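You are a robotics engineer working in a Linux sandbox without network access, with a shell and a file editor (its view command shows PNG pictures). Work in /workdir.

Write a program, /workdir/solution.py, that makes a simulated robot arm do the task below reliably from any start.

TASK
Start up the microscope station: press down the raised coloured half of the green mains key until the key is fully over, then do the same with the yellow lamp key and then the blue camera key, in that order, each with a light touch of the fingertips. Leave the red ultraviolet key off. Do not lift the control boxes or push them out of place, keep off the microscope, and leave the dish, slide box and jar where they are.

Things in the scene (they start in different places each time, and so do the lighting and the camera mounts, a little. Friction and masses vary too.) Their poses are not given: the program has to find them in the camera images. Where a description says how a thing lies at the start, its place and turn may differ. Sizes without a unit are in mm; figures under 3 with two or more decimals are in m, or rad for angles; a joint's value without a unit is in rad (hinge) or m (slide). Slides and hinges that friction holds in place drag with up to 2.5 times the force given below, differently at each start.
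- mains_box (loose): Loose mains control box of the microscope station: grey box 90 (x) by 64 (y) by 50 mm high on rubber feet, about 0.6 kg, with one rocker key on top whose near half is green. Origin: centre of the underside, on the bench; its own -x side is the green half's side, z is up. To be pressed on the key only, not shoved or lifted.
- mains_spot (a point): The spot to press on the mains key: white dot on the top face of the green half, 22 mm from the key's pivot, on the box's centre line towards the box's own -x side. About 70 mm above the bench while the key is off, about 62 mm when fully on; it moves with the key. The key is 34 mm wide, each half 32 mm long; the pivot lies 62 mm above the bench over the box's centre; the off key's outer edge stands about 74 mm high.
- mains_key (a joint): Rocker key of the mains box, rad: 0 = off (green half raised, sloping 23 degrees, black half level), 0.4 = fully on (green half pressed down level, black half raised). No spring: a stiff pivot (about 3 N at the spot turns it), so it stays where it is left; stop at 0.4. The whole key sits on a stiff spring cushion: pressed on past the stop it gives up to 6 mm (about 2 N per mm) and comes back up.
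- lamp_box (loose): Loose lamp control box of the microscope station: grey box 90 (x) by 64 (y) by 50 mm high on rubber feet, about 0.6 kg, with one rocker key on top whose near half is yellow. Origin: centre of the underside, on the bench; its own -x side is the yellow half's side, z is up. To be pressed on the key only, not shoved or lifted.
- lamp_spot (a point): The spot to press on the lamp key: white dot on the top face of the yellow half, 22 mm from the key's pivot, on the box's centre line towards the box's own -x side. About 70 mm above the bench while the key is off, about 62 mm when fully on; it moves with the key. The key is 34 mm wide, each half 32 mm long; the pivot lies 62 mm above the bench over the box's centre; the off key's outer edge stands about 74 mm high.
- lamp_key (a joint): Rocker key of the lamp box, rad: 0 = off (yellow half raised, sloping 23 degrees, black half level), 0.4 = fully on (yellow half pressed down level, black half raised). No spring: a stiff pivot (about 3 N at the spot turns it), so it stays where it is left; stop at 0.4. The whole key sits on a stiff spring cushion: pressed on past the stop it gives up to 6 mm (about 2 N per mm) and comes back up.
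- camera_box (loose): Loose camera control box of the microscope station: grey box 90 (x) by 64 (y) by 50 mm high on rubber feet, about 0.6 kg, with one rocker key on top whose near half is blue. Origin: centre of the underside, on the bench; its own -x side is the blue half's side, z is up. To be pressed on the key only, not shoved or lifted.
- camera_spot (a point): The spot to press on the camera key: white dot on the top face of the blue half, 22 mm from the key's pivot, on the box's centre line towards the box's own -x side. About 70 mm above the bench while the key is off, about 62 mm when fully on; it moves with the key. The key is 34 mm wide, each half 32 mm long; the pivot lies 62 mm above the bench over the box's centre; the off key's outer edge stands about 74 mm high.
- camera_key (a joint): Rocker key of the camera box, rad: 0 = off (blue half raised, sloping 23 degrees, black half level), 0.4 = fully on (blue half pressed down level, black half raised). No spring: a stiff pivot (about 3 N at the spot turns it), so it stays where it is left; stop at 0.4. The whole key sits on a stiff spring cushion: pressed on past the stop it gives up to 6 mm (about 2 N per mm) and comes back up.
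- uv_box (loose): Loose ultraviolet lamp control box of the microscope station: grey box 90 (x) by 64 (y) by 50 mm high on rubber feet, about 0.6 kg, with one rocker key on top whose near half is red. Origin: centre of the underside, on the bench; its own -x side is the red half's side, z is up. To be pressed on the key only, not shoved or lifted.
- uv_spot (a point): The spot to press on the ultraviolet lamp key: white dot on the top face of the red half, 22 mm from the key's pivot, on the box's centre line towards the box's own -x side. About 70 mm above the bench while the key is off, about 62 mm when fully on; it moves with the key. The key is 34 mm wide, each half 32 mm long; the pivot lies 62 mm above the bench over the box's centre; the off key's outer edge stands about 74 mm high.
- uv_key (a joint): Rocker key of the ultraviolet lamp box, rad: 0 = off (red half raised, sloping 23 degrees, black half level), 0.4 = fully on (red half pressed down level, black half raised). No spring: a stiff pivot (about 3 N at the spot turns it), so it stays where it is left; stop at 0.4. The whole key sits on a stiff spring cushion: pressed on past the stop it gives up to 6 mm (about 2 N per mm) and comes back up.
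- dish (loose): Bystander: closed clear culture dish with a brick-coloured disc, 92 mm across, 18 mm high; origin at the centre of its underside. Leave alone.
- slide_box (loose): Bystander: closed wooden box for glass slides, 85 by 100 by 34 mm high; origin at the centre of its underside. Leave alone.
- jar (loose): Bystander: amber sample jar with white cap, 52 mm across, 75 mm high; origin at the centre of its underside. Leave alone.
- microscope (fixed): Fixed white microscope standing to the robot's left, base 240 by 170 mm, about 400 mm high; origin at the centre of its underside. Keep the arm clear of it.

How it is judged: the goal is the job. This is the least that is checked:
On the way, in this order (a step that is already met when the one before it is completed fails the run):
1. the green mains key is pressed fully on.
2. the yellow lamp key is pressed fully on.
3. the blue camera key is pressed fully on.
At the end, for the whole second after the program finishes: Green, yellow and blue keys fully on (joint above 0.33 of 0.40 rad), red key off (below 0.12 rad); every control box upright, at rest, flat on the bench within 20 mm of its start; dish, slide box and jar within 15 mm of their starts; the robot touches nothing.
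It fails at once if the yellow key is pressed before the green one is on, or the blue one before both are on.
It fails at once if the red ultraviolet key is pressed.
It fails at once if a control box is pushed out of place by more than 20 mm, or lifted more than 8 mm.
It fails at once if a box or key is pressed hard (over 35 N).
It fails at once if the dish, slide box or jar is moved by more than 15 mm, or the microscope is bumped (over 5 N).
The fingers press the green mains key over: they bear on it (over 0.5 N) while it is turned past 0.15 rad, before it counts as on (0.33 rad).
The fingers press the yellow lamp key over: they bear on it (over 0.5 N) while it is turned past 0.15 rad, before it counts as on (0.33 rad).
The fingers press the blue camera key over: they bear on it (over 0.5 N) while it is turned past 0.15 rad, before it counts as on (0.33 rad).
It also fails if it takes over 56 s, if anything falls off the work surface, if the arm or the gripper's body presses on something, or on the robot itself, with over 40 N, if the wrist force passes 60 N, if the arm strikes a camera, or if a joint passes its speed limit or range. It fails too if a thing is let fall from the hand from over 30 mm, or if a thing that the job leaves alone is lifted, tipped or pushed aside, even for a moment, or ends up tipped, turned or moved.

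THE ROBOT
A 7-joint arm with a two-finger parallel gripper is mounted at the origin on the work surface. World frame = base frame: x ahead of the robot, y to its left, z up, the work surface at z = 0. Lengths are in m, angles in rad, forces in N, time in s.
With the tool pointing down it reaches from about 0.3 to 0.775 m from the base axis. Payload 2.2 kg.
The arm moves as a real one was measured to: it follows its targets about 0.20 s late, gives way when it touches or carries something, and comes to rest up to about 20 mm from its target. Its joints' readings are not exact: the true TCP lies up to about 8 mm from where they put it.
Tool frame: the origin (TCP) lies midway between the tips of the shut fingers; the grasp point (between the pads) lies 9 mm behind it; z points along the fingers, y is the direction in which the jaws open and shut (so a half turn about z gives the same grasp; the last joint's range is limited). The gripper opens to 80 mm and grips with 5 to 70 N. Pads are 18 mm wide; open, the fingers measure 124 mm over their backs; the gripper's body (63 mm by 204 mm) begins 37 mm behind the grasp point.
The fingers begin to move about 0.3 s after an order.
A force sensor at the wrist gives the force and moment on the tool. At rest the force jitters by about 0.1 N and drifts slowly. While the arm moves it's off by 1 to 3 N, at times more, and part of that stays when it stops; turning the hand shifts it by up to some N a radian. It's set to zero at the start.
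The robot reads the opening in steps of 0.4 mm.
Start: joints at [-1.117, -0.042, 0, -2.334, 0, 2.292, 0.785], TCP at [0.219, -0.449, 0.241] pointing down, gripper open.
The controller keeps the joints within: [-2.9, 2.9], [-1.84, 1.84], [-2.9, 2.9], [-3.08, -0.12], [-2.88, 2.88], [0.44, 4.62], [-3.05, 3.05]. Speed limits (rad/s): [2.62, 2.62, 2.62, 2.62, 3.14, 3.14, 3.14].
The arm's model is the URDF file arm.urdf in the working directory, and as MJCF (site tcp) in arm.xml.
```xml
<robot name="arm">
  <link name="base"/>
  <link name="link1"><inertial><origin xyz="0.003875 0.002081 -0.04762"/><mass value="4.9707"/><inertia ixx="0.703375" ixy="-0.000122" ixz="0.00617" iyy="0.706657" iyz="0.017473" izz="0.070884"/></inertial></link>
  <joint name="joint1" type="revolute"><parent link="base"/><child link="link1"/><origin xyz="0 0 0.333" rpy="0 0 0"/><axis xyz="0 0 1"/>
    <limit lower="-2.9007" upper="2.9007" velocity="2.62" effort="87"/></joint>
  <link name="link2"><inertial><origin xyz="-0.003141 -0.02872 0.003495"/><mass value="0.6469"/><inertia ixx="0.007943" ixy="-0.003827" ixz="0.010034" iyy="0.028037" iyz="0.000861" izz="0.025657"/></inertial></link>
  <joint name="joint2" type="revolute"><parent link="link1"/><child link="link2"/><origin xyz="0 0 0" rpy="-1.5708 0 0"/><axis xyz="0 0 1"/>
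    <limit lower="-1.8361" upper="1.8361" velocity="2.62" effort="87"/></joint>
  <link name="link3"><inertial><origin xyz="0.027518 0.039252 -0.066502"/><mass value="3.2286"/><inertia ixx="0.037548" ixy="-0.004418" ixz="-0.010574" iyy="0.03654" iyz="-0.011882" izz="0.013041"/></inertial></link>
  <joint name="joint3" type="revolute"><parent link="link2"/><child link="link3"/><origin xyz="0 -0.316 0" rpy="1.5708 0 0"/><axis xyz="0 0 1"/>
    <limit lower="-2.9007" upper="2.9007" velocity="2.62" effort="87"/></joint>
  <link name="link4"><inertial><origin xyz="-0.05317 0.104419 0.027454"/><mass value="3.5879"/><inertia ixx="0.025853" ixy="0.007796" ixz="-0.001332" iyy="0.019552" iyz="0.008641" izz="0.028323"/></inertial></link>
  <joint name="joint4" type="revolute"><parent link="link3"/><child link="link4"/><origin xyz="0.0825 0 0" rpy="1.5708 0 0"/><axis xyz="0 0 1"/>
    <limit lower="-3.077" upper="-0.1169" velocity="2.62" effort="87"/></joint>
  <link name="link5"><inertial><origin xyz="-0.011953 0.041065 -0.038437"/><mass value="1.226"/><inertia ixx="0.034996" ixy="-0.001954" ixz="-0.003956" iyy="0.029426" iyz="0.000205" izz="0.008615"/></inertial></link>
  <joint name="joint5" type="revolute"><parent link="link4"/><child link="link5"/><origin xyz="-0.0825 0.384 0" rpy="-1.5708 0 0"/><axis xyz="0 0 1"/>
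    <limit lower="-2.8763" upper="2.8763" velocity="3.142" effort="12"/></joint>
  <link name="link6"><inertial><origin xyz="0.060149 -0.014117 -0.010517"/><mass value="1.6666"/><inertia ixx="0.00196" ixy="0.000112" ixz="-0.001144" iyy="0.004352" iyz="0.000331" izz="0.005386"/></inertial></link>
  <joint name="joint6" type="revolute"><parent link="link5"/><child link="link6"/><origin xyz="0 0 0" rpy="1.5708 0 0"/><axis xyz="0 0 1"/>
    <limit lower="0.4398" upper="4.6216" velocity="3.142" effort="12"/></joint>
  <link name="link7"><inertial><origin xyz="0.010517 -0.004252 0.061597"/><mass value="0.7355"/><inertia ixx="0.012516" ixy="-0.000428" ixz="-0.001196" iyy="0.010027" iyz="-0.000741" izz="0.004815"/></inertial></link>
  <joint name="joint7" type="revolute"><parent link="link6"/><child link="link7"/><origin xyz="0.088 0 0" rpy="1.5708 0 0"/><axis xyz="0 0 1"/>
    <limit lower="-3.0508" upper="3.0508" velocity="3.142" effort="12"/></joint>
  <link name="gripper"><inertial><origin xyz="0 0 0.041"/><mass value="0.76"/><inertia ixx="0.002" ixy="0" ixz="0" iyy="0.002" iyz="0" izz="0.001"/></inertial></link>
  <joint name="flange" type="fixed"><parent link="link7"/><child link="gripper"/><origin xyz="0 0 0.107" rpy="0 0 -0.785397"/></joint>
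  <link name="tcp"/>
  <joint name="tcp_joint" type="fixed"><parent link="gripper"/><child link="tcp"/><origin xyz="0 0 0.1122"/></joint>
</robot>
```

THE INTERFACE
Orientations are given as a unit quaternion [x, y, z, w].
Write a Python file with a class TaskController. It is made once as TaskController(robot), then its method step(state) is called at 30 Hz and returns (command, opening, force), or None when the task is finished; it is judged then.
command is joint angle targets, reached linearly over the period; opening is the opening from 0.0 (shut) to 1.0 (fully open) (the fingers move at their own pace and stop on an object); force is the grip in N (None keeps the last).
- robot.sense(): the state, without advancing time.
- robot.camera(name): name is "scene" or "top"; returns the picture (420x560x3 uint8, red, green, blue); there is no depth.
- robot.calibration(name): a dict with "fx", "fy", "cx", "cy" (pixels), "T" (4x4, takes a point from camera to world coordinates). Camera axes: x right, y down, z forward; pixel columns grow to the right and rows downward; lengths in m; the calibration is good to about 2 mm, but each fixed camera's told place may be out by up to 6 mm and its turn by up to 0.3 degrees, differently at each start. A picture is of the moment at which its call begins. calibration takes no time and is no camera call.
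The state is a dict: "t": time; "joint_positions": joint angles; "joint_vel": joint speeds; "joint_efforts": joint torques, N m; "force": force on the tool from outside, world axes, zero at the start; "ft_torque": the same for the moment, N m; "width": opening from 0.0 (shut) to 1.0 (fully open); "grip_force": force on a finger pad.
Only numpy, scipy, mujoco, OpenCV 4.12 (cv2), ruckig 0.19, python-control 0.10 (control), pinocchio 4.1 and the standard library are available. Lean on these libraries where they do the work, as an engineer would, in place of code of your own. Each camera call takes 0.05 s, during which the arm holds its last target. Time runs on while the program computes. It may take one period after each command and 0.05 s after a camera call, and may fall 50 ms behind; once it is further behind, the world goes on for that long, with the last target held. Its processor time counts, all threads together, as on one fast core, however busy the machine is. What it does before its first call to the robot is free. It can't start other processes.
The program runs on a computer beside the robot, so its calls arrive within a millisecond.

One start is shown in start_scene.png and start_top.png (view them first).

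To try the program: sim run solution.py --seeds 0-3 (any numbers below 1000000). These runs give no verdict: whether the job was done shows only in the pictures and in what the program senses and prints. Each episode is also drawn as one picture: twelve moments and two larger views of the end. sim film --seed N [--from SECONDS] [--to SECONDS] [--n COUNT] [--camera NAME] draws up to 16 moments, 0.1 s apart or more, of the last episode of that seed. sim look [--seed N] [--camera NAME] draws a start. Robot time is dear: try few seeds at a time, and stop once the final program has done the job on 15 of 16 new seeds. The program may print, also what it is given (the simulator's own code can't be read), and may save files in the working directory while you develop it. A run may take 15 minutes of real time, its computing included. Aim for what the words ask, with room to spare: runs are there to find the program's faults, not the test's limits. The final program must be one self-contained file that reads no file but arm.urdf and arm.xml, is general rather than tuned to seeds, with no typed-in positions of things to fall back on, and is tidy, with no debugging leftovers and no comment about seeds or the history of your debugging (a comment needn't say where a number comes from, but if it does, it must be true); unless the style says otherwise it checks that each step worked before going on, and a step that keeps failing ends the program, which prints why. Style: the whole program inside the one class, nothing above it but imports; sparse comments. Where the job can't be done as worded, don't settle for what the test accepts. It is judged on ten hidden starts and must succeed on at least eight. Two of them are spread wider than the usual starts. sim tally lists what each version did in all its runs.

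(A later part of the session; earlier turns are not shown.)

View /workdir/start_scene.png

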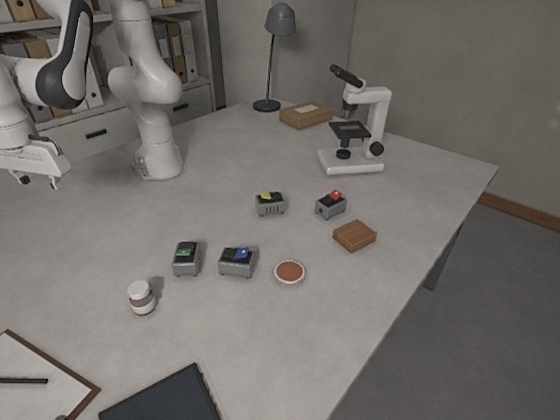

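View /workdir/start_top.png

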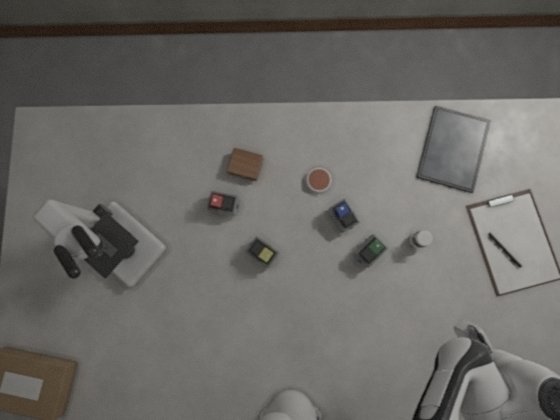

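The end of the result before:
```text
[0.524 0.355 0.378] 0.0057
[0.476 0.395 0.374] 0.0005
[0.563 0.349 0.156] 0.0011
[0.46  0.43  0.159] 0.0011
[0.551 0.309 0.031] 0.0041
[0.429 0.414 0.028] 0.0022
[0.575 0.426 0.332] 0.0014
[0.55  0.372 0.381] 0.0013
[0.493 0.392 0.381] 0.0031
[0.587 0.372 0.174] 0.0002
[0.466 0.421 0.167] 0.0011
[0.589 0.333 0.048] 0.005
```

```bash
cd /workdir; cat > geo.py <<'E'
import pickle,glob,cv2,numpy as np,time
from scipy.optimize import least_squares
from scipy import ndimage
D=[pickle.load(open(f,'rb')) for f in sorted(glob.glob('data/g*'))]
def proj(c,P):
    T=c['T'];p=(P-T[:3,3])@T[:3,:3];return p[...,:2]/p[...,2:]*[c['fx'],c['fy']]+[c['cx'],c['cy']]
def back(c,uv,z):
    T=c['T'];d=T[:3,:3]@[(uv[0]-c['cx'])/c['fx'],(uv[1]-c['cy'])/c['fy'],1];return T[:3,3]+d*(z-T[2,3])/d[2]
def place(p,P):
    c,s=np.cos(p[2]),np.sin(p[2]);return P@np.array([[c,s,0],[-s,c,0],[0,0,1]])+[p[0],p[1],0]
def rect(x0,x1,w,z): return np.array([[x0,-w,z],[x1,-w,z],[x1,w,z],[x0,w,z]])
def half(sign,ang,g):
    P=np.vstack([rect(0,sign*g[6],g[7],0),rect(0,sign*g[6],g[7],-g[3])]);c,s=np.cos(ang),np.sin(ang)
    return P@np.array([[c,0,-s],[0,1,0],[s,0,c]])+[0,0,g[4]]
def cover(uv,px,soft):
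    h=uv[cv2.convexHull(uv.astype(np.float32),returnPoints=False)[:,0]];e=np.roll(h,-1,0)-h
    n=np.c_[-e[:,1],e[:,0]]/(np.linalg.norm(e,axis=1)[:,None]+1e-9)
    d=(n@px.T-(n*h).sum(1)[:,None]).min(0);return .5+.5*np.tanh(d/soft)
def render(c,px,p,a,g):
    k=half(-1,.4-a,g)
    parts=[np.vstack([rect(-.045,.045,.032,.005),rect(-.045,.045,.032,.049)]),rect(-g[0],g[0],g[1],g[2]),half(1,-a,g),k]
    L=[np.ones(len(px))]
    for P in parts:
        m=cover(proj(c,place(p,P)),px,g[5]);L=[l*(1-m) for l in L]+[m]
    dot=proj(c,place(p,np.array([-.022*np.cos(.4-a),0,g[4]+.022*np.sin(.4-a)])))
    L.append(np.exp(-((px-dot)**2).sum(1)/2.5))
    return np.array(L).T
def res(c,px,col,p,a,g,full=False):
    A=render(c,px,p,a,g);X=np.linalg.solve(A.T@A+1e-3*np.eye(A.shape[1]),A.T@col)
    return A@X if full else (A@X-col).ravel()
def region(c,im,p):
    P=np.vstack([rect(-.046,.046,.033,.046),rect(-.036,.036,.022,.078)])
    m=np.zeros(im.shape[:2],np.uint8);cv2.fillConvexPoly(m,cv2.convexHull(proj(c,place(p,P)).round().astype(np.int32)),1)
    m=cv2.dilate(m,np.ones((3,3)));v,u=np.nonzero(m);return np.c_[u,v].astype(float),im[v,u]
G=np.array([.040,.027,.051,.005,.062,.9,.032,.017])
if __name__=='__main__':
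  F=[]
  for d in D:
    im={n:np.mean(d[n],0).astype(np.float32) for n in('top','scene')}
    t=cv2.GaussianBlur(im['top'],(0,0),.8);hsv=cv2.cvtColor(t/255,cv2.COLOR_RGB2HSV)
    for name,h in(('g',128),('y',50),('b',225)):
        m=(abs(hsv[...,0]-h)<20)&(hsv[...,1]>.15)
        n,l,st,ce=cv2.connectedComponentsWithStats(m.astype(np.uint8));c=d['top_cal']
        cand=[(i,back(c,ce[i],.068)) for i in range(1,n) if 40<st[i,4]<300]
        cand=[(i,P) for i,P in cand if .25<np.hypot(*P[:2])<.82 and P[0]>.2]
        i,P=max(cand,key=lambda x:st[x[0],4])
        ys=np.arange(36)*np.pi/18
        dk=[ndimage.map_coordinates(t.mean(2),proj(c,place([P[0],P[1],y],np.array([[x,w,.06] for x in(.025,.035,.045) for w in(-.015,0,.015)])))[:,::-1].T,order=1).mean() for y in ys]
        y=ys[np.argmin(dk)];p0=np.array([P[0]+.015*np.cos(y),P[1]+.015*np.sin(y),y]);out=[]
        for n in('top','scene'):
            c=d[n+'_cal'];p=p0
            for _ in range(2):
                px,col=region(c,im[n],p);r=least_squares(lambda p:res(c,px,col,p,0,G),p,x_scale=[.003,.003,.1],ftol=1e-3);p=r.x
            out.append(p);F.append((n,c,px,col,p))
        print(name,len(cand),out[0].round(4),((out[0]-p0)*[1e3,1e3,57]).round(1),((out[1]-out[0])*[1e3,1e3,57]).round(1))
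  for n in('top','scene'):
    S=[f for f in F if f[0]==n];g=G.copy();ps=[f[4] for f in S]
    for it in range(4):
        free=[0,1,5,6,7] if n=='top' else [0,1,2,3,5,6,7]
        def gg(x): h=g.copy();h[free]=x;return h
        g=gg(least_squares(lambda x:np.concatenate([res(*f[1:4],p,0,gg(x)) for f,p in zip(S,ps)]),g[free],x_scale=g[free]).x)
        ps=[least_squares(lambda p:res(*f[1:4],p,0,g),p,x_scale=[.003,.003,.1],ftol=1e-3).x for f,p in zip(S,ps)]
    print(n,g.round(4))
    print(np.round([least_squares(lambda a:res(*f[1:4],p,a[0],g),[.2]).x[0] for f,p in zip(S,ps)],2))
E
time OMP_NUM_THREADS=1 python geo.py
```

```text
g 1 [ 0.4849 -0.3064  2.4491] [ 0.6 -1.6  0.3] [  9.5 -13.1   2.5]
y 1 [6.8130e-01 4.1000e-03 4.5755e+00] [2.4 0.2 2.1] [  7.3 -11.5   3. ]
b 1 [ 0.6036 -0.147   1.8027] [0.8 0.2 3.3] [  8.5 -14.1   2.9]
g 1 [ 0.5596 -0.137   2.3415] [ 0.8  1.2 -5.8] [ 2.4  1.5 -0.7]
y 1 [ 0.6161 -0.0157  3.7793] [-0.2  0.3 -3.4] [0.9 0.4 2.5]
b 1 [0.4987 0.2561 5.7339] [-0.4  1.6 -1.5] [ 2.4 -3.4  1.8]
g 1 [ 0.5565 -0.1407  3.6766] [ 0.2 -1.5  0.6] [-6.1  1.7 -0.5]
y 1 [0.6354 0.1694 5.2095] [ 0.7  0.7 -1.5] [-8.6  3.8  1.3]
b 1 [0.4477 0.2984 5.8275] [0.7 3.  3.9] [-7.6  2.  -0.5]
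g 1 [0.5393 0.0346 3.155 ] [-0.5  1.9  0.8] [-11.    3.7   1.9]
y 1 [ 0.5569 -0.3215  3.7389] [ 2.5 -3.1  4.2] [-11.4   0.4   4.9]
b 1 [0.6791 0.155  2.8109] [0.7 2.3 1. ] [-9.7  4.5  3. ]
g 1 [ 0.5072 -0.1691  0.4072] [0.  0.2 3.3] [-1.5  0.6 -1.8]
y 1 [0.697  0.0558 4.6776] [ 0.9  0.8 -2. ] [-1.7  5.6  2.2]
b 1 [0.5185 0.217  2.8999] [ 0.   2.4 -3.8] [-3.9  4.2  0. ]
g 1 [0.544  0.198  0.5966] [0.4 2.3 4.2] [ 1.3 -5.4 -0. ]
y 1 [0.4748 0.0233 5.4147] [0.2 0.1 0.2] [ 1.  -4.7 -0.5]
b 1 [ 0.6536 -0.1788  0.9837] [ 4.   1.4 -3.6] [ 2.3 -5.5 -1.2]
g 1 [0.5939 0.0163 1.6083] [-0.7  3.2 -7.8] [ 5.4  0.7 -1.5]
y 1 [ 0.6043 -0.0926  0.0988] [-0.5 -0.4 -4.3] [1.9 2.6 1.7]
b 1 [0.4346 0.3283 0.1278] [-0.2  1.5 -2.7] [ 4.   1.2 -0.9]
g 1 [0.4961 0.1894 4.4317] [-1.1  2.3 -6.1] [1.5 5.4 2.8]
y 1 [ 0.576  -0.1092  2.563 ] [-0.7 -0.9  6.8] [0.1 3.2 2.5]
b 1 [ 0.6123 -0.3071  1.8573] [ 1.   1.3 -3.6] [-0.1  1.2 -0.1]
top [0.0385 0.0249 0.051  0.005  0.062  1.0401 0.0318 0.0172]
[-0.29  0.05  0.4   0.19  0.04 -0.02 -0.05  0.02  0.01  0.35 -0.08  0.26
 -0.07 -0.02  0.02  0.15  0.08  0.18  0.14 -0.21 -0.03  0.19  0.06  0.11]
scene [0.0381 0.0245 0.0517 0.0032 0.062  0.6527 0.0315 0.0172]
[-0.07 -0.13 -0.07 -0.02 -0.01 -0.02 -0.   -0.16 -0.   -0.01  0.04  0.01
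 -0.03 -0.12 -0.01 -0.04 -0.07  0.04  0.03  0.02 -0.   -0.    0.02  0.03]

real	0m8.231s
user	0m7.925s
sys	0m0.208s
```

```bash
cd /workdir; cat > solution.py <<'E'
from collections import deque
from itertools import product

import cv2
import mujoco
import numpy as np
from ruckig import InputParameter, Ruckig, Trajectory
from scipy.ndimage import map_coordinates
from scipy.optimize import least_squares
from scipy.spatial.transform import Rotation


class TaskController:
    """Finds the keys and the microscope, then presses each key by feel and checks it by sight."""

    DT = 1 / 30
    LAG_STEPS = 6
    KEY_HUES = {"green": 128, "yellow": 50, "blue": 225}
    PIVOT_Z = 0.062
    KEY_SWING = 0.4
    SPOT = 0.022
    HOVER_Z = 0.16
    READY_Z = 0.095
    LOWEST_Z = 0.044
    WANTED_GAP = 0.05
    LEAST_GAP = 0.005

    # Spheres (x, y, z, radius) around the arm, in the frame of each body.
    ARM_SPHERES = {
        "link4": [(0, 0, 0, 0.09), (-0.0825, 0.1, 0, 0.065)],
        "link5": [(0, 0, -0.23, 0.065), (0, 0.03, -0.18, 0.06), (0, 0.07, -0.12, 0.05),
                  (0, 0.08, -0.06, 0.05), (0, 0.075, 0, 0.06)],
        "link6": [(0, 0, 0, 0.06), (0.088, 0.04, 0, 0.052), (0.088, -0.01, 0, 0.055)],
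        "link7": [(0, 0, 0.08, 0.05), (0.04, 0.04, 0.085, 0.035)],
        "gripper": [(0, y, 0.035, 0.04) for y in (-0.075, -0.038, 0, 0.038, 0.075)],
    }
    # Boxes (low corner, high corner) around the microscope's base, stage, column, head and
    # eyepieces, in its own frame with x towards the front.
    MICROSCOPE_BOXES = np.array([
        [(-0.12, -0.085, 0), (0.12, 0.085, 0.04)],
        [(-0.05, -0.068, 0), (0.083, 0.068, 0.165)],
        [(-0.125, -0.085, 0), (-0.04, 0.085, 0.32)],
        [(-0.05, -0.045, 0.16), (0.055, 0.045, 0.37)],
        [(0.03, -0.048, 0.335), (0.115, 0.048, 0.40)],
    ])

    def __init__(self, robot):
        self.robot = robot
        self.model = mujoco.MjModel.from_xml_path("arm.xml")
        self.data = mujoco.MjData(self.model)
        self.limits = self.model.jnt_range + [0.1, -0.1]
        self.sphere_bodies = [self.model.body(name).id
                              for name, spheres in self.ARM_SPHERES.items() for _ in spheres]
        self.spheres = np.vstack(list(self.ARM_SPHERES.values()))
        self.cameras = {name: robot.calibration(name) for name in ("top", "scene")}
        self.state = robot.sense()
        self.goal = np.array(self.state["joint_positions"])
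        self.past_goals = deque([self.goal] * self.LAG_STEPS, self.LAG_STEPS)
        self.trim = np.zeros(7)
        self.microscope = None
        self.job = self.run()

    def step(self, state):
        self.state = state
        try:
            next(self.job)
        except StopIteration:
            return None
        except RuntimeError as reason:
            print(f"Stopped: {reason}")
            return None
        self.past_goals.append(self.goal)
        return self.goal + self.trim, 0.0, 20.0

    # ---- The job

    def run(self):
        pictures = {name: self.look(name) for name in self.cameras}
        self.microscope = self.find_microscope(pictures)
        boxes = {colour: self.find_box(pictures, colour) for colour in self.KEY_HUES}
        for colour, box in boxes.items():
            yield from self.switch_on(colour, box)

    def switch_on(self, colour, box):
        spot = self.place(box["pose"], np.array([-self.SPOT, 0, 0]))[:2]
        hover = self.choose_posture(spot)
        yield from self.travel(hover)
        yield from self.settle()
        self.note("hover", colour, box, spot)
        yield from self.slide([*spot, self.READY_Z], 0.8)
        yield from self.settle()
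        self.note("ready", colour, box, spot)
        yield from self.press()
        self.note("pressed", colour, box, spot)
        yield from self.slide([*spot, self.HOVER_Z], 1.2)
        yield from self.settle()
        self.note("after", colour, box, spot)

    def note(self, *a):
        pass

    def press(self):
        forces = []
        for _ in range(6):
            forces.append(self.state["force"])
            yield
        zero = np.mean(forces, axis=0)
        point, turn = self.tool_pose(self.goal)
        while (self.state["force"] - zero)[2] < 9 and point[2] > self.LOWEST_Z:
            point[2] -= 0.012 * self.DT
            self.goal = self.solve(point, turn, self.goal)
            yield
        for _ in range(8):
            yield

    # ---- Motion

    def tool_pose(self, q):
        self.data.qpos[:] = q
        mujoco.mj_kinematics(self.model, self.data)
        return self.data.site_xpos[0].copy(), self.data.site_xmat[0].reshape(3, 3).copy()

    def solve(self, point, turn, seed):
        """Joint angles for a tool pose, with joint 3 as in the seed; None if out of reach."""
        q = seed.copy()
        jacobian = np.zeros((6, 7))
        for _ in range(40):
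            here, now = self.tool_pose(q)
            error = np.r_[point - here, Rotation.from_matrix(turn @ now.T).as_rotvec()]
            if np.abs(error).max() < 1e-5:
                return q
            mujoco.mj_comPos(self.model, self.data)
            mujoco.mj_jacSite(self.model, self.data, jacobian[:3], jacobian[3:], 0)
            jacobian[:, 2] = 0
            change = jacobian.T @ np.linalg.solve(jacobian @ jacobian.T + 1e-4 * np.eye(6), error)
            q = q + change / max(1, 2 * np.abs(change).max())
        return None

    def gap(self, q):
        """Distance between the arm and the microscope."""
        self.tool_pose(q)
        frames = self.data.xmat[self.sphere_bodies].reshape(-1, 3, 3)
        centres = self.data.xpos[self.sphere_bodies] + np.einsum("nij,nj->ni", frames, self.spheres[:, :3])
        local = self.place([0, 0, -self.microscope[2]], centres - [*self.microscope[:2], 0])[:, None]
        nearest = np.clip(local, self.MICROSCOPE_BOXES[:, 0], self.MICROSCOPE_BOXES[:, 1])
        return (np.linalg.norm(local - nearest, axis=2) - self.spheres[:, 3:]).min()

    def choose_posture(self, spot):
        """Hover posture over a spot: clear of the microscope, upright and facing the scene camera if it can."""
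        bearing = np.arctan2(spot[1], spot[0])
        view = self.cameras["scene"]["T"][:2, 3] - spot
        away = spot - self.microscope[:2]
        lean_axis = np.array([-away[1], away[0], 0]) / np.linalg.norm(away)
        options = []
        for lean, swivel in product((0, 0.12, 0.24), (0, -0.4, 0.4)):
            turn = (Rotation.from_rotvec(lean * lean_axis) * Rotation.from_euler("xz", [np.pi, bearing])).as_matrix()
            seed = np.array([bearing - swivel, 0.3, swivel, -2.0, 0, 2.3, 0.785])
            column = [self.solve([*spot, z], turn, seed) for z in (self.HOVER_Z, 0.11, self.PIVOT_Z - 0.005)]
            if any(q is None for q in column):
                continue
            for spin in np.radians(np.arange(-90, 91, 15)):
                postures = np.array(column) + spin * np.eye(7)[6]
                if np.any(postures < self.limits[:, 0]) or np.any(postures > self.limits[:, 1]):
                    continue
                gap = min(self.gap(q) for q in postures)
                jaw_axis = self.tool_pose(postures[0])[1][:, 1]
                askew = abs(jaw_axis[:2] @ view) / np.linalg.norm(view)
                cost = (100 * max(0, self.WANTED_GAP - gap) + 8 * lean + abs(swivel) + askew
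                        + 10 * abs(jaw_axis[2]) + 0.1 * abs(postures[0, 6] - self.goal[6]))
                if gap > self.LEAST_GAP:
                    options.append((cost, postures[0]))
        if not options:
            raise RuntimeError("no posture reaches the key clear of the microscope")
        return min(options, key=lambda option: option[0])[1]

    def travel(self, end):
        yield from self.move(end)

    def move(self, end):
        request, path = InputParameter(7), Trajectory(7)
        request.current_position, request.target_position = self.goal.tolist(), end.tolist()
        request.max_velocity = [0.9] * 4 + [1.4] * 3
        request.max_acceleration = [1.8] * 4 + [3.0] * 3
        request.max_jerk = [8.0] * 7
        Ruckig(7).calculate(request, path)
        for t in np.arange(self.DT, path.duration + self.DT, self.DT):
            self.goal = np.array(path.at_time(min(t, path.duration))[0])
            yield

    def slide(self, end, duration):
        start, turn = self.tool_pose(self.goal)
        for share in np.linspace(0, np.pi, round(duration / self.DT))[1:]:
            self.goal = self.solve(start + (end - start) * (1 - np.cos(share)) / 2, turn, self.goal)
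            yield

    def settle(self):
        for i in range(45):
            if i > 8:
                self.trim += 0.08 * (self.goal - self.state["joint_positions"])
            yield

    # ---- Vision

    def look(self, camera):
        return np.mean([self.robot.camera(camera) for _ in range(2)], axis=0, dtype=np.float32)

    @staticmethod
    def place(pose, points):
        """Points of a thing at pose (x, y, yaw), in the world."""
        c, s = np.cos(pose[2]), np.sin(pose[2])
        return points @ np.array([[c, s, 0], [-s, c, 0], [0, 0, 1]]) + [pose[0], pose[1], 0]

    @staticmethod
    def corners(xs, ys, zs):
        return np.array(list(product(xs, ys, zs)))

    def project(self, camera, points):
        c = self.cameras[camera]
        local = (points - c["T"][:3, 3]) @ c["T"][:3, :3]
        return local[..., :2] / local[..., 2:] * [c["fx"], c["fy"]] + [c["cx"], c["cy"]]

    def unproject(self, camera, pixel, z):
        c = self.cameras[camera]
        ray = c["T"][:3, :3] @ [(pixel[0] - c["cx"]) / c["fx"], (pixel[1] - c["cy"]) / c["fy"], 1]
        return c["T"][:3, 3] + ray * (z - c["T"][2, 3]) / ray[2]

    def sample(self, camera, grey, points):
        pixels = self.project(camera, points)
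        return map_coordinates(grey, [pixels[..., 1], pixels[..., 0]], order=1, mode="nearest")

    def find_microscope(self, pictures):
        """Pose at which its dark stage and eyepieces and its white base and arm match both pictures."""
        stage = self.corners((-0.02, 0.02, 0.065), (-0.052, 0.052), [0.16])
        eyepieces = np.array([(x, side * y, z) for side in (-1, 1)
                              for x, y, z in ((0.05, 0.028, 0.353), (0.085, 0.03, 0.372))])
        white = np.vstack([self.corners([0.105], (-0.06, 0, 0.06), [0.03]),
                           self.corners((-0.1, -0.07, -0.04), [0], [0.3])])
        points = np.vstack([stage, eyepieces, white])
        weights = np.r_[np.full(10, -1 / 10), np.full(6, 1 / 6)]

        def best_of(xs, ys, yaws, blur):
            shifts = self.corners(xs, ys, [0])
            turned = np.array([self.place([0, 0, yaw], points) for yaw in yaws])
            score = 0
            for camera, picture in pictures.items():
                grey = cv2.GaussianBlur(np.log(picture.mean(axis=2) + 10), (0, 0), blur)
                score = score + self.sample(camera, grey, shifts[:, None, None] + turned) @ weights / 2
            i, j = np.unravel_index(score.argmax(), score.shape)
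            return np.array([*shifts[i, :2], yaws[j]]), score.max()

        pose, _ = best_of(np.arange(0.1, 0.9, 0.02), np.arange(0.2, 0.8, 0.02), np.radians(np.arange(0, 360, 15)), 2)
        steps = np.linspace(-1, 1, 13)
        pose, contrast = best_of(pose[0] + 0.03 * steps, pose[1] + 0.03 * steps, pose[2] + 0.3 * steps, 1.5)
        self.contrast = contrast
        if contrast < 0.25:
            raise RuntimeError("the microscope was not found")
        return pose

    def find_box(self, pictures, colour):
        picture = cv2.GaussianBlur(pictures["top"], (0, 0), 0.8)
        picture = picture * picture.mean() / picture[140:300, 140:420].mean(axis=(0, 1))
        hue, saturation, _ = cv2.split(cv2.cvtColor(picture / 255, cv2.COLOR_RGB2HSV))
        mask = (np.abs(hue - self.KEY_HUES[colour]) < 20) & (saturation > 0.14)
        _, _, stats, centres = cv2.connectedComponentsWithStats(mask.astype(np.uint8))
        grey = picture.mean(axis=2)
        black_half = self.corners((0.025, 0.035, 0.045), (-0.015, 0, 0.015), [self.PIVOT_Z])
        yaws = np.radians(np.arange(0, 360, 10))
        options = []
        for area, centre in zip(stats[1:, cv2.CC_STAT_AREA], centres[1:]):
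            x, y, _ = self.unproject("top", centre, 0.068)
            if 40 < area < 350 and x > 0.15 and 0.25 < np.hypot(x, y) < 0.85:
                shades = [self.sample("top", grey, self.place([x, y, yaw], black_half)).mean() for yaw in yaws]
                yaw = yaws[np.argmin(shades)]
                options.append((area, [x + 0.015 * np.cos(yaw), y + 0.015 * np.sin(yaw), yaw]))
        if not options:
            raise RuntimeError(f"the {colour} key was not found")
        top = self.fit_box("top", pictures["top"], max(options)[1])
        scene = self.fit_box("scene", pictures["scene"], top)
        return {"pose": np.r_[0.6 * top[:2] + 0.4 * scene[:2], top[2]], "top": top, "scene": scene}

    def box_parts(self, pose, angle):
        """Corners of the housing, the dark lid and the two key halves, back to front."""
        parts = [self.corners((-0.045, 0.045), (-0.032, 0.032), (0.005, 0.049)),
                 self.corners((-0.038, 0.038), (-0.0245, 0.0245), [0.0515])]
        for reach, slope in ((0.032, -angle), (-0.032, self.KEY_SWING - angle)):
            half = self.corners((0, reach), (-0.017, 0.017), (-0.0035, 0))
            parts.append(Rotation.from_euler("y", slope).apply(half) + [0, 0, self.PIVOT_Z])
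        return [self.place(pose, part) for part in parts]

    def patch(self, camera, picture, points):
        """Pixels covered by the hull of some points, and their colours."""
        mask = np.zeros(picture.shape[:2], np.uint8)
        cv2.fillConvexPoly(mask, cv2.convexHull(self.project(camera, points).round().astype(np.int32)), 1)
        rows, columns = np.nonzero(cv2.dilate(mask, None))
        return np.c_[columns, rows].astype(float), picture[rows, columns]

    def mismatch(self, camera, pixels, colours, parts):
        """What is left of a patch after painting convex parts on it, each in its best-fitting colour."""
        layers = np.ones((1, len(pixels)))
        for part in parts:
            outline = self.project(camera, part)
            outline = outline[cv2.convexHull(outline.astype(np.float32), returnPoints=False)[:, 0]]
            edges = np.roll(outline, -1, axis=0) - outline
            normals = edges[:, ::-1] * [-1, 1] / (np.linalg.norm(edges, axis=1, keepdims=True) + 1e-9)
            depth = (normals @ pixels.T - np.sum(normals * outline, axis=1, keepdims=True)).min(axis=0)
            cover = 0.5 + 0.5 * np.tanh(depth / 0.8)
            layers = np.vstack([layers * (1 - cover), cover])
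        paint = np.linalg.solve(layers @ layers.T + 1e-3 * np.eye(len(layers)), layers @ colours)
        return (layers.T @ paint - colours).ravel()

    def box_patch(self, camera, picture, pose):
        hull = np.vstack([self.corners((-0.046, 0.046), (-0.033, 0.033), [0.046]),
                          self.corners((-0.036, 0.036), (-0.022, 0.022), [0.078])])
        return self.patch(camera, picture, self.place(pose, hull))

    def fit_box(self, camera, picture, pose):
        for _ in range(2):
            patch = self.box_patch(camera, picture, pose)
            pose = least_squares(lambda p: self.mismatch(camera, *patch, self.box_parts(p, 0)), pose,
                                 x_scale=[0.003, 0.003, 0.1], ftol=1e-3).x
        return pose
E
cat > off.py <<'E'
import pickle,glob,cv2,numpy as np,time
from solution import TaskController as TC
class Fake:
    def __init__(s,d): s.d=d;s.i=0
    def calibration(s,n): return s.d[n+'_cal']
    def sense(s): return s.d['st']
    def camera(s,n): s.i+=1;return s.d[n][s.i%len(s.d[n])]
if __name__=='__main__':
  ims=[]
  for f in sorted(glob.glob('data/g*')):
    c=TC(Fake(pickle.load(open(f,'rb'))));p={n:c.look(n) for n in c.cameras}
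    t=time.process_time();c.microscope=c.find_microscope(p);print(f,c.microscope.round(3),round(c.contrast,2),round(time.process_time()-t,2))
    for k in c.KEY_HUES:
        t=time.process_time();b=c.find_box(p,k);t1=time.process_time();s=c.place(b['pose'],np.array([-.022,0,0]))[:2];q=c.choose_posture(s)
        print('  ',k,b['pose'].round(3),((b['scene']-b['top'])*[1e3,1e3,57]).round(1),q.round(2),c.gap(q).round(3),round(t1-t,2),round(time.process_time()-t1,2))
    col=[]
    for n,(x0,y0) in(('top',(0,150)),('scene',(230,30))):
        im=cv2.resize(p[n],None,fx=2,fy=2).astype(np.uint8)
        for lo,hi in c.MICROSCOPE_BOXES:
            u=c.project(n,c.place(c.microscope,c.corners(*zip(lo,hi))))*2+.5
            cv2.polylines(im,[cv2.convexHull(u.astype(np.int32))],True,(255,0,0))
        col.append(im[2*y0:2*y0+360,2*x0:2*x0+420])
    ims.append(np.vstack(col))
  cv2.imwrite('m.png',np.vstack([np.hstack(ims[:4]),np.hstack(ims[4:8])])[:,:,::-1])
E
OMP_NUM_THREADS=1 python off.py
```

View /workdir/m.png

```text
data/g0_437554.pkl [0.455 0.58  4.127] 1.07 0.1
   green [ 0.488 -0.312  2.46 ] [  9.4 -12.8   1.7] [-0.57  0.36  0.   -2.02 -0.    2.38  0.79] 0.564 0.05 0.02
   yellow [ 6.840e-01 -1.000e-03  4.573e+00] [  7.7 -12.2   2.2] [ 0.03  0.59  0.   -1.64 -0.    2.23  1.83] 0.33 0.04 0.02
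   blue [ 0.607 -0.153  1.81 ] [  8.  -14.2   2.7] [-0.28  0.45  0.   -1.87 -0.    2.32  1.31] 0.471 0.04 0.02
data/g1_462014.pkl [0.565 0.45  4.039] 1.07 0.09
   green [ 0.561 -0.137  2.344] [ 2.6  0.9 -0.4] [-0.26  0.35  0.   -2.04 -0.    2.39  1.31] 0.328 0.04 0.02
   yellow [ 0.617 -0.016  3.787] [ 1.3 -0.1  0.9] [-0.    0.44  0.   -1.88 -0.    2.33  1.57] 0.198 0.03 0.02
   blue [0.5   0.255 5.73 ] [ 2.9 -3.8  1.4] [ 0.5   0.2   0.   -2.29  0.14  2.58 -0.12] 0.051 0.03 0.02
data/g2_448984.pkl [0.49  0.535 3.927] 1.1 0.09
   green [ 0.554 -0.14   3.684] [-5.8  1.4 -0.6] [-0.22  0.32  0.   -2.07 -0.    2.4   1.31] 0.394 0.04 0.02
   yellow [0.632 0.171 5.213] [-8.3  2.7 -0.8] [ 0.3   0.49  0.   -1.81 -0.    2.3   2.09] 0.138 0.04 0.02
   blue [0.445 0.299 5.83 ] [-7.2  1.7 -0.4] [ 0.63  0.17  0.   -2.3  -0.    2.48 -0.52] 0.057 0.04 0.02
data/g3_455060.pkl [0.475 0.505 4.189] 1.05 0.09
   green [0.535 0.036 3.162] [-10.4   3.2   1.2] [ 0.06  0.25  0.   -2.19 -0.    2.44  1.83] 0.216 0.04 0.02
   yellow [ 0.553 -0.321  3.756] [-10.6  -0.5   3.7] [-0.5   0.48  0.   -1.82 -0.    2.3   0.79] 0.491 0.04 0.02
   blue [0.675 0.156 2.821] [-9.2  4.3  2.4] [ 0.21  0.67  0.   -1.5  -0.    2.17  2.09] 0.152 0.03 0.02
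data/g4_438610.pkl [0.555 0.485 4.351] 1.06 0.09
   green [ 0.507 -0.169  0.399] [-1.2  0.9 -1. ] [-0.35  0.15  0.   -2.33 -0.    2.48  1.05] 0.396 0.04 0.02
   yellow [0.696 0.058 4.682] [-1.4  5.1  1.1] [ 0.11  0.64  0.   -1.56 -0.    2.2   1.83] 0.16 0.03 0.02
   blue [0.517 0.219 2.898] [-3.8  4.6  0.5] [ 0.38  0.3   0.   -2.11 -0.    2.41  2.09] 0.089 0.04 0.02
data/g5_447508.pkl [0.515 0.485 3.615] 1.18 0.09
   green [0.544 0.196 0.6  ] [ 1.  -5.4  0. ] [ 0.34  0.25  0.   -2.19 -0.    2.44  2.09] 0.105 0.03 0.02
   yellow [0.475 0.021 5.412] [ 1.  -4.9 -0.2] [ 0.08  0.02  0.   -2.52 -0.    2.53  1.57] 0.232 0.03 0.02
   blue [ 0.655 -0.181  0.98 ] [ 2.1 -5.6 -0.9] [-0.3   0.55  0.   -1.71 -0.    2.26  1.31] 0.425 0.04 0.02
data/g6_474674.pkl [0.48  0.58  3.989] 1.07 0.09
   green [0.596 0.016 1.606] [ 6.1  0.2 -1.4] [-0.01  0.35  0.   -2.04 -0.    2.39  1.57] 0.338 0.04 0.02
   yellow [ 0.605 -0.092  0.103] [2.8 1.1 0.8] [-0.16  0.33  0.   -2.06 -0.    2.39  1.31] 0.409 0.04 0.02
   blue [0.436 0.328 0.122] [ 4.3  1.3 -0.8] [ 0.67  0.18  0.   -2.3  -0.    2.47 -0.79] 0.076 0.04 0.02
data/g7_434351.pkl [0.49  0.51  3.827] 1.05 0.09
   green [0.497 0.191 4.44 ] [1.6 5.3 1.6] [ 0.4   0.22  0.   -2.23 -0.    2.45  2.09] 0.098 0.04 0.02
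   yellow [ 0.576 -0.108  2.567] [0.7 2.5 1.4] [-0.2   0.37  0.   -2.   -0.    2.37  1.31] 0.37 0.03 0.02
   blue [ 0.613 -0.307  1.855] [ 0.1  0.9 -0. ] [-0.49  0.63  0.   -1.57 -0.    2.2   0.79] 0.486 0.03 0.02
```

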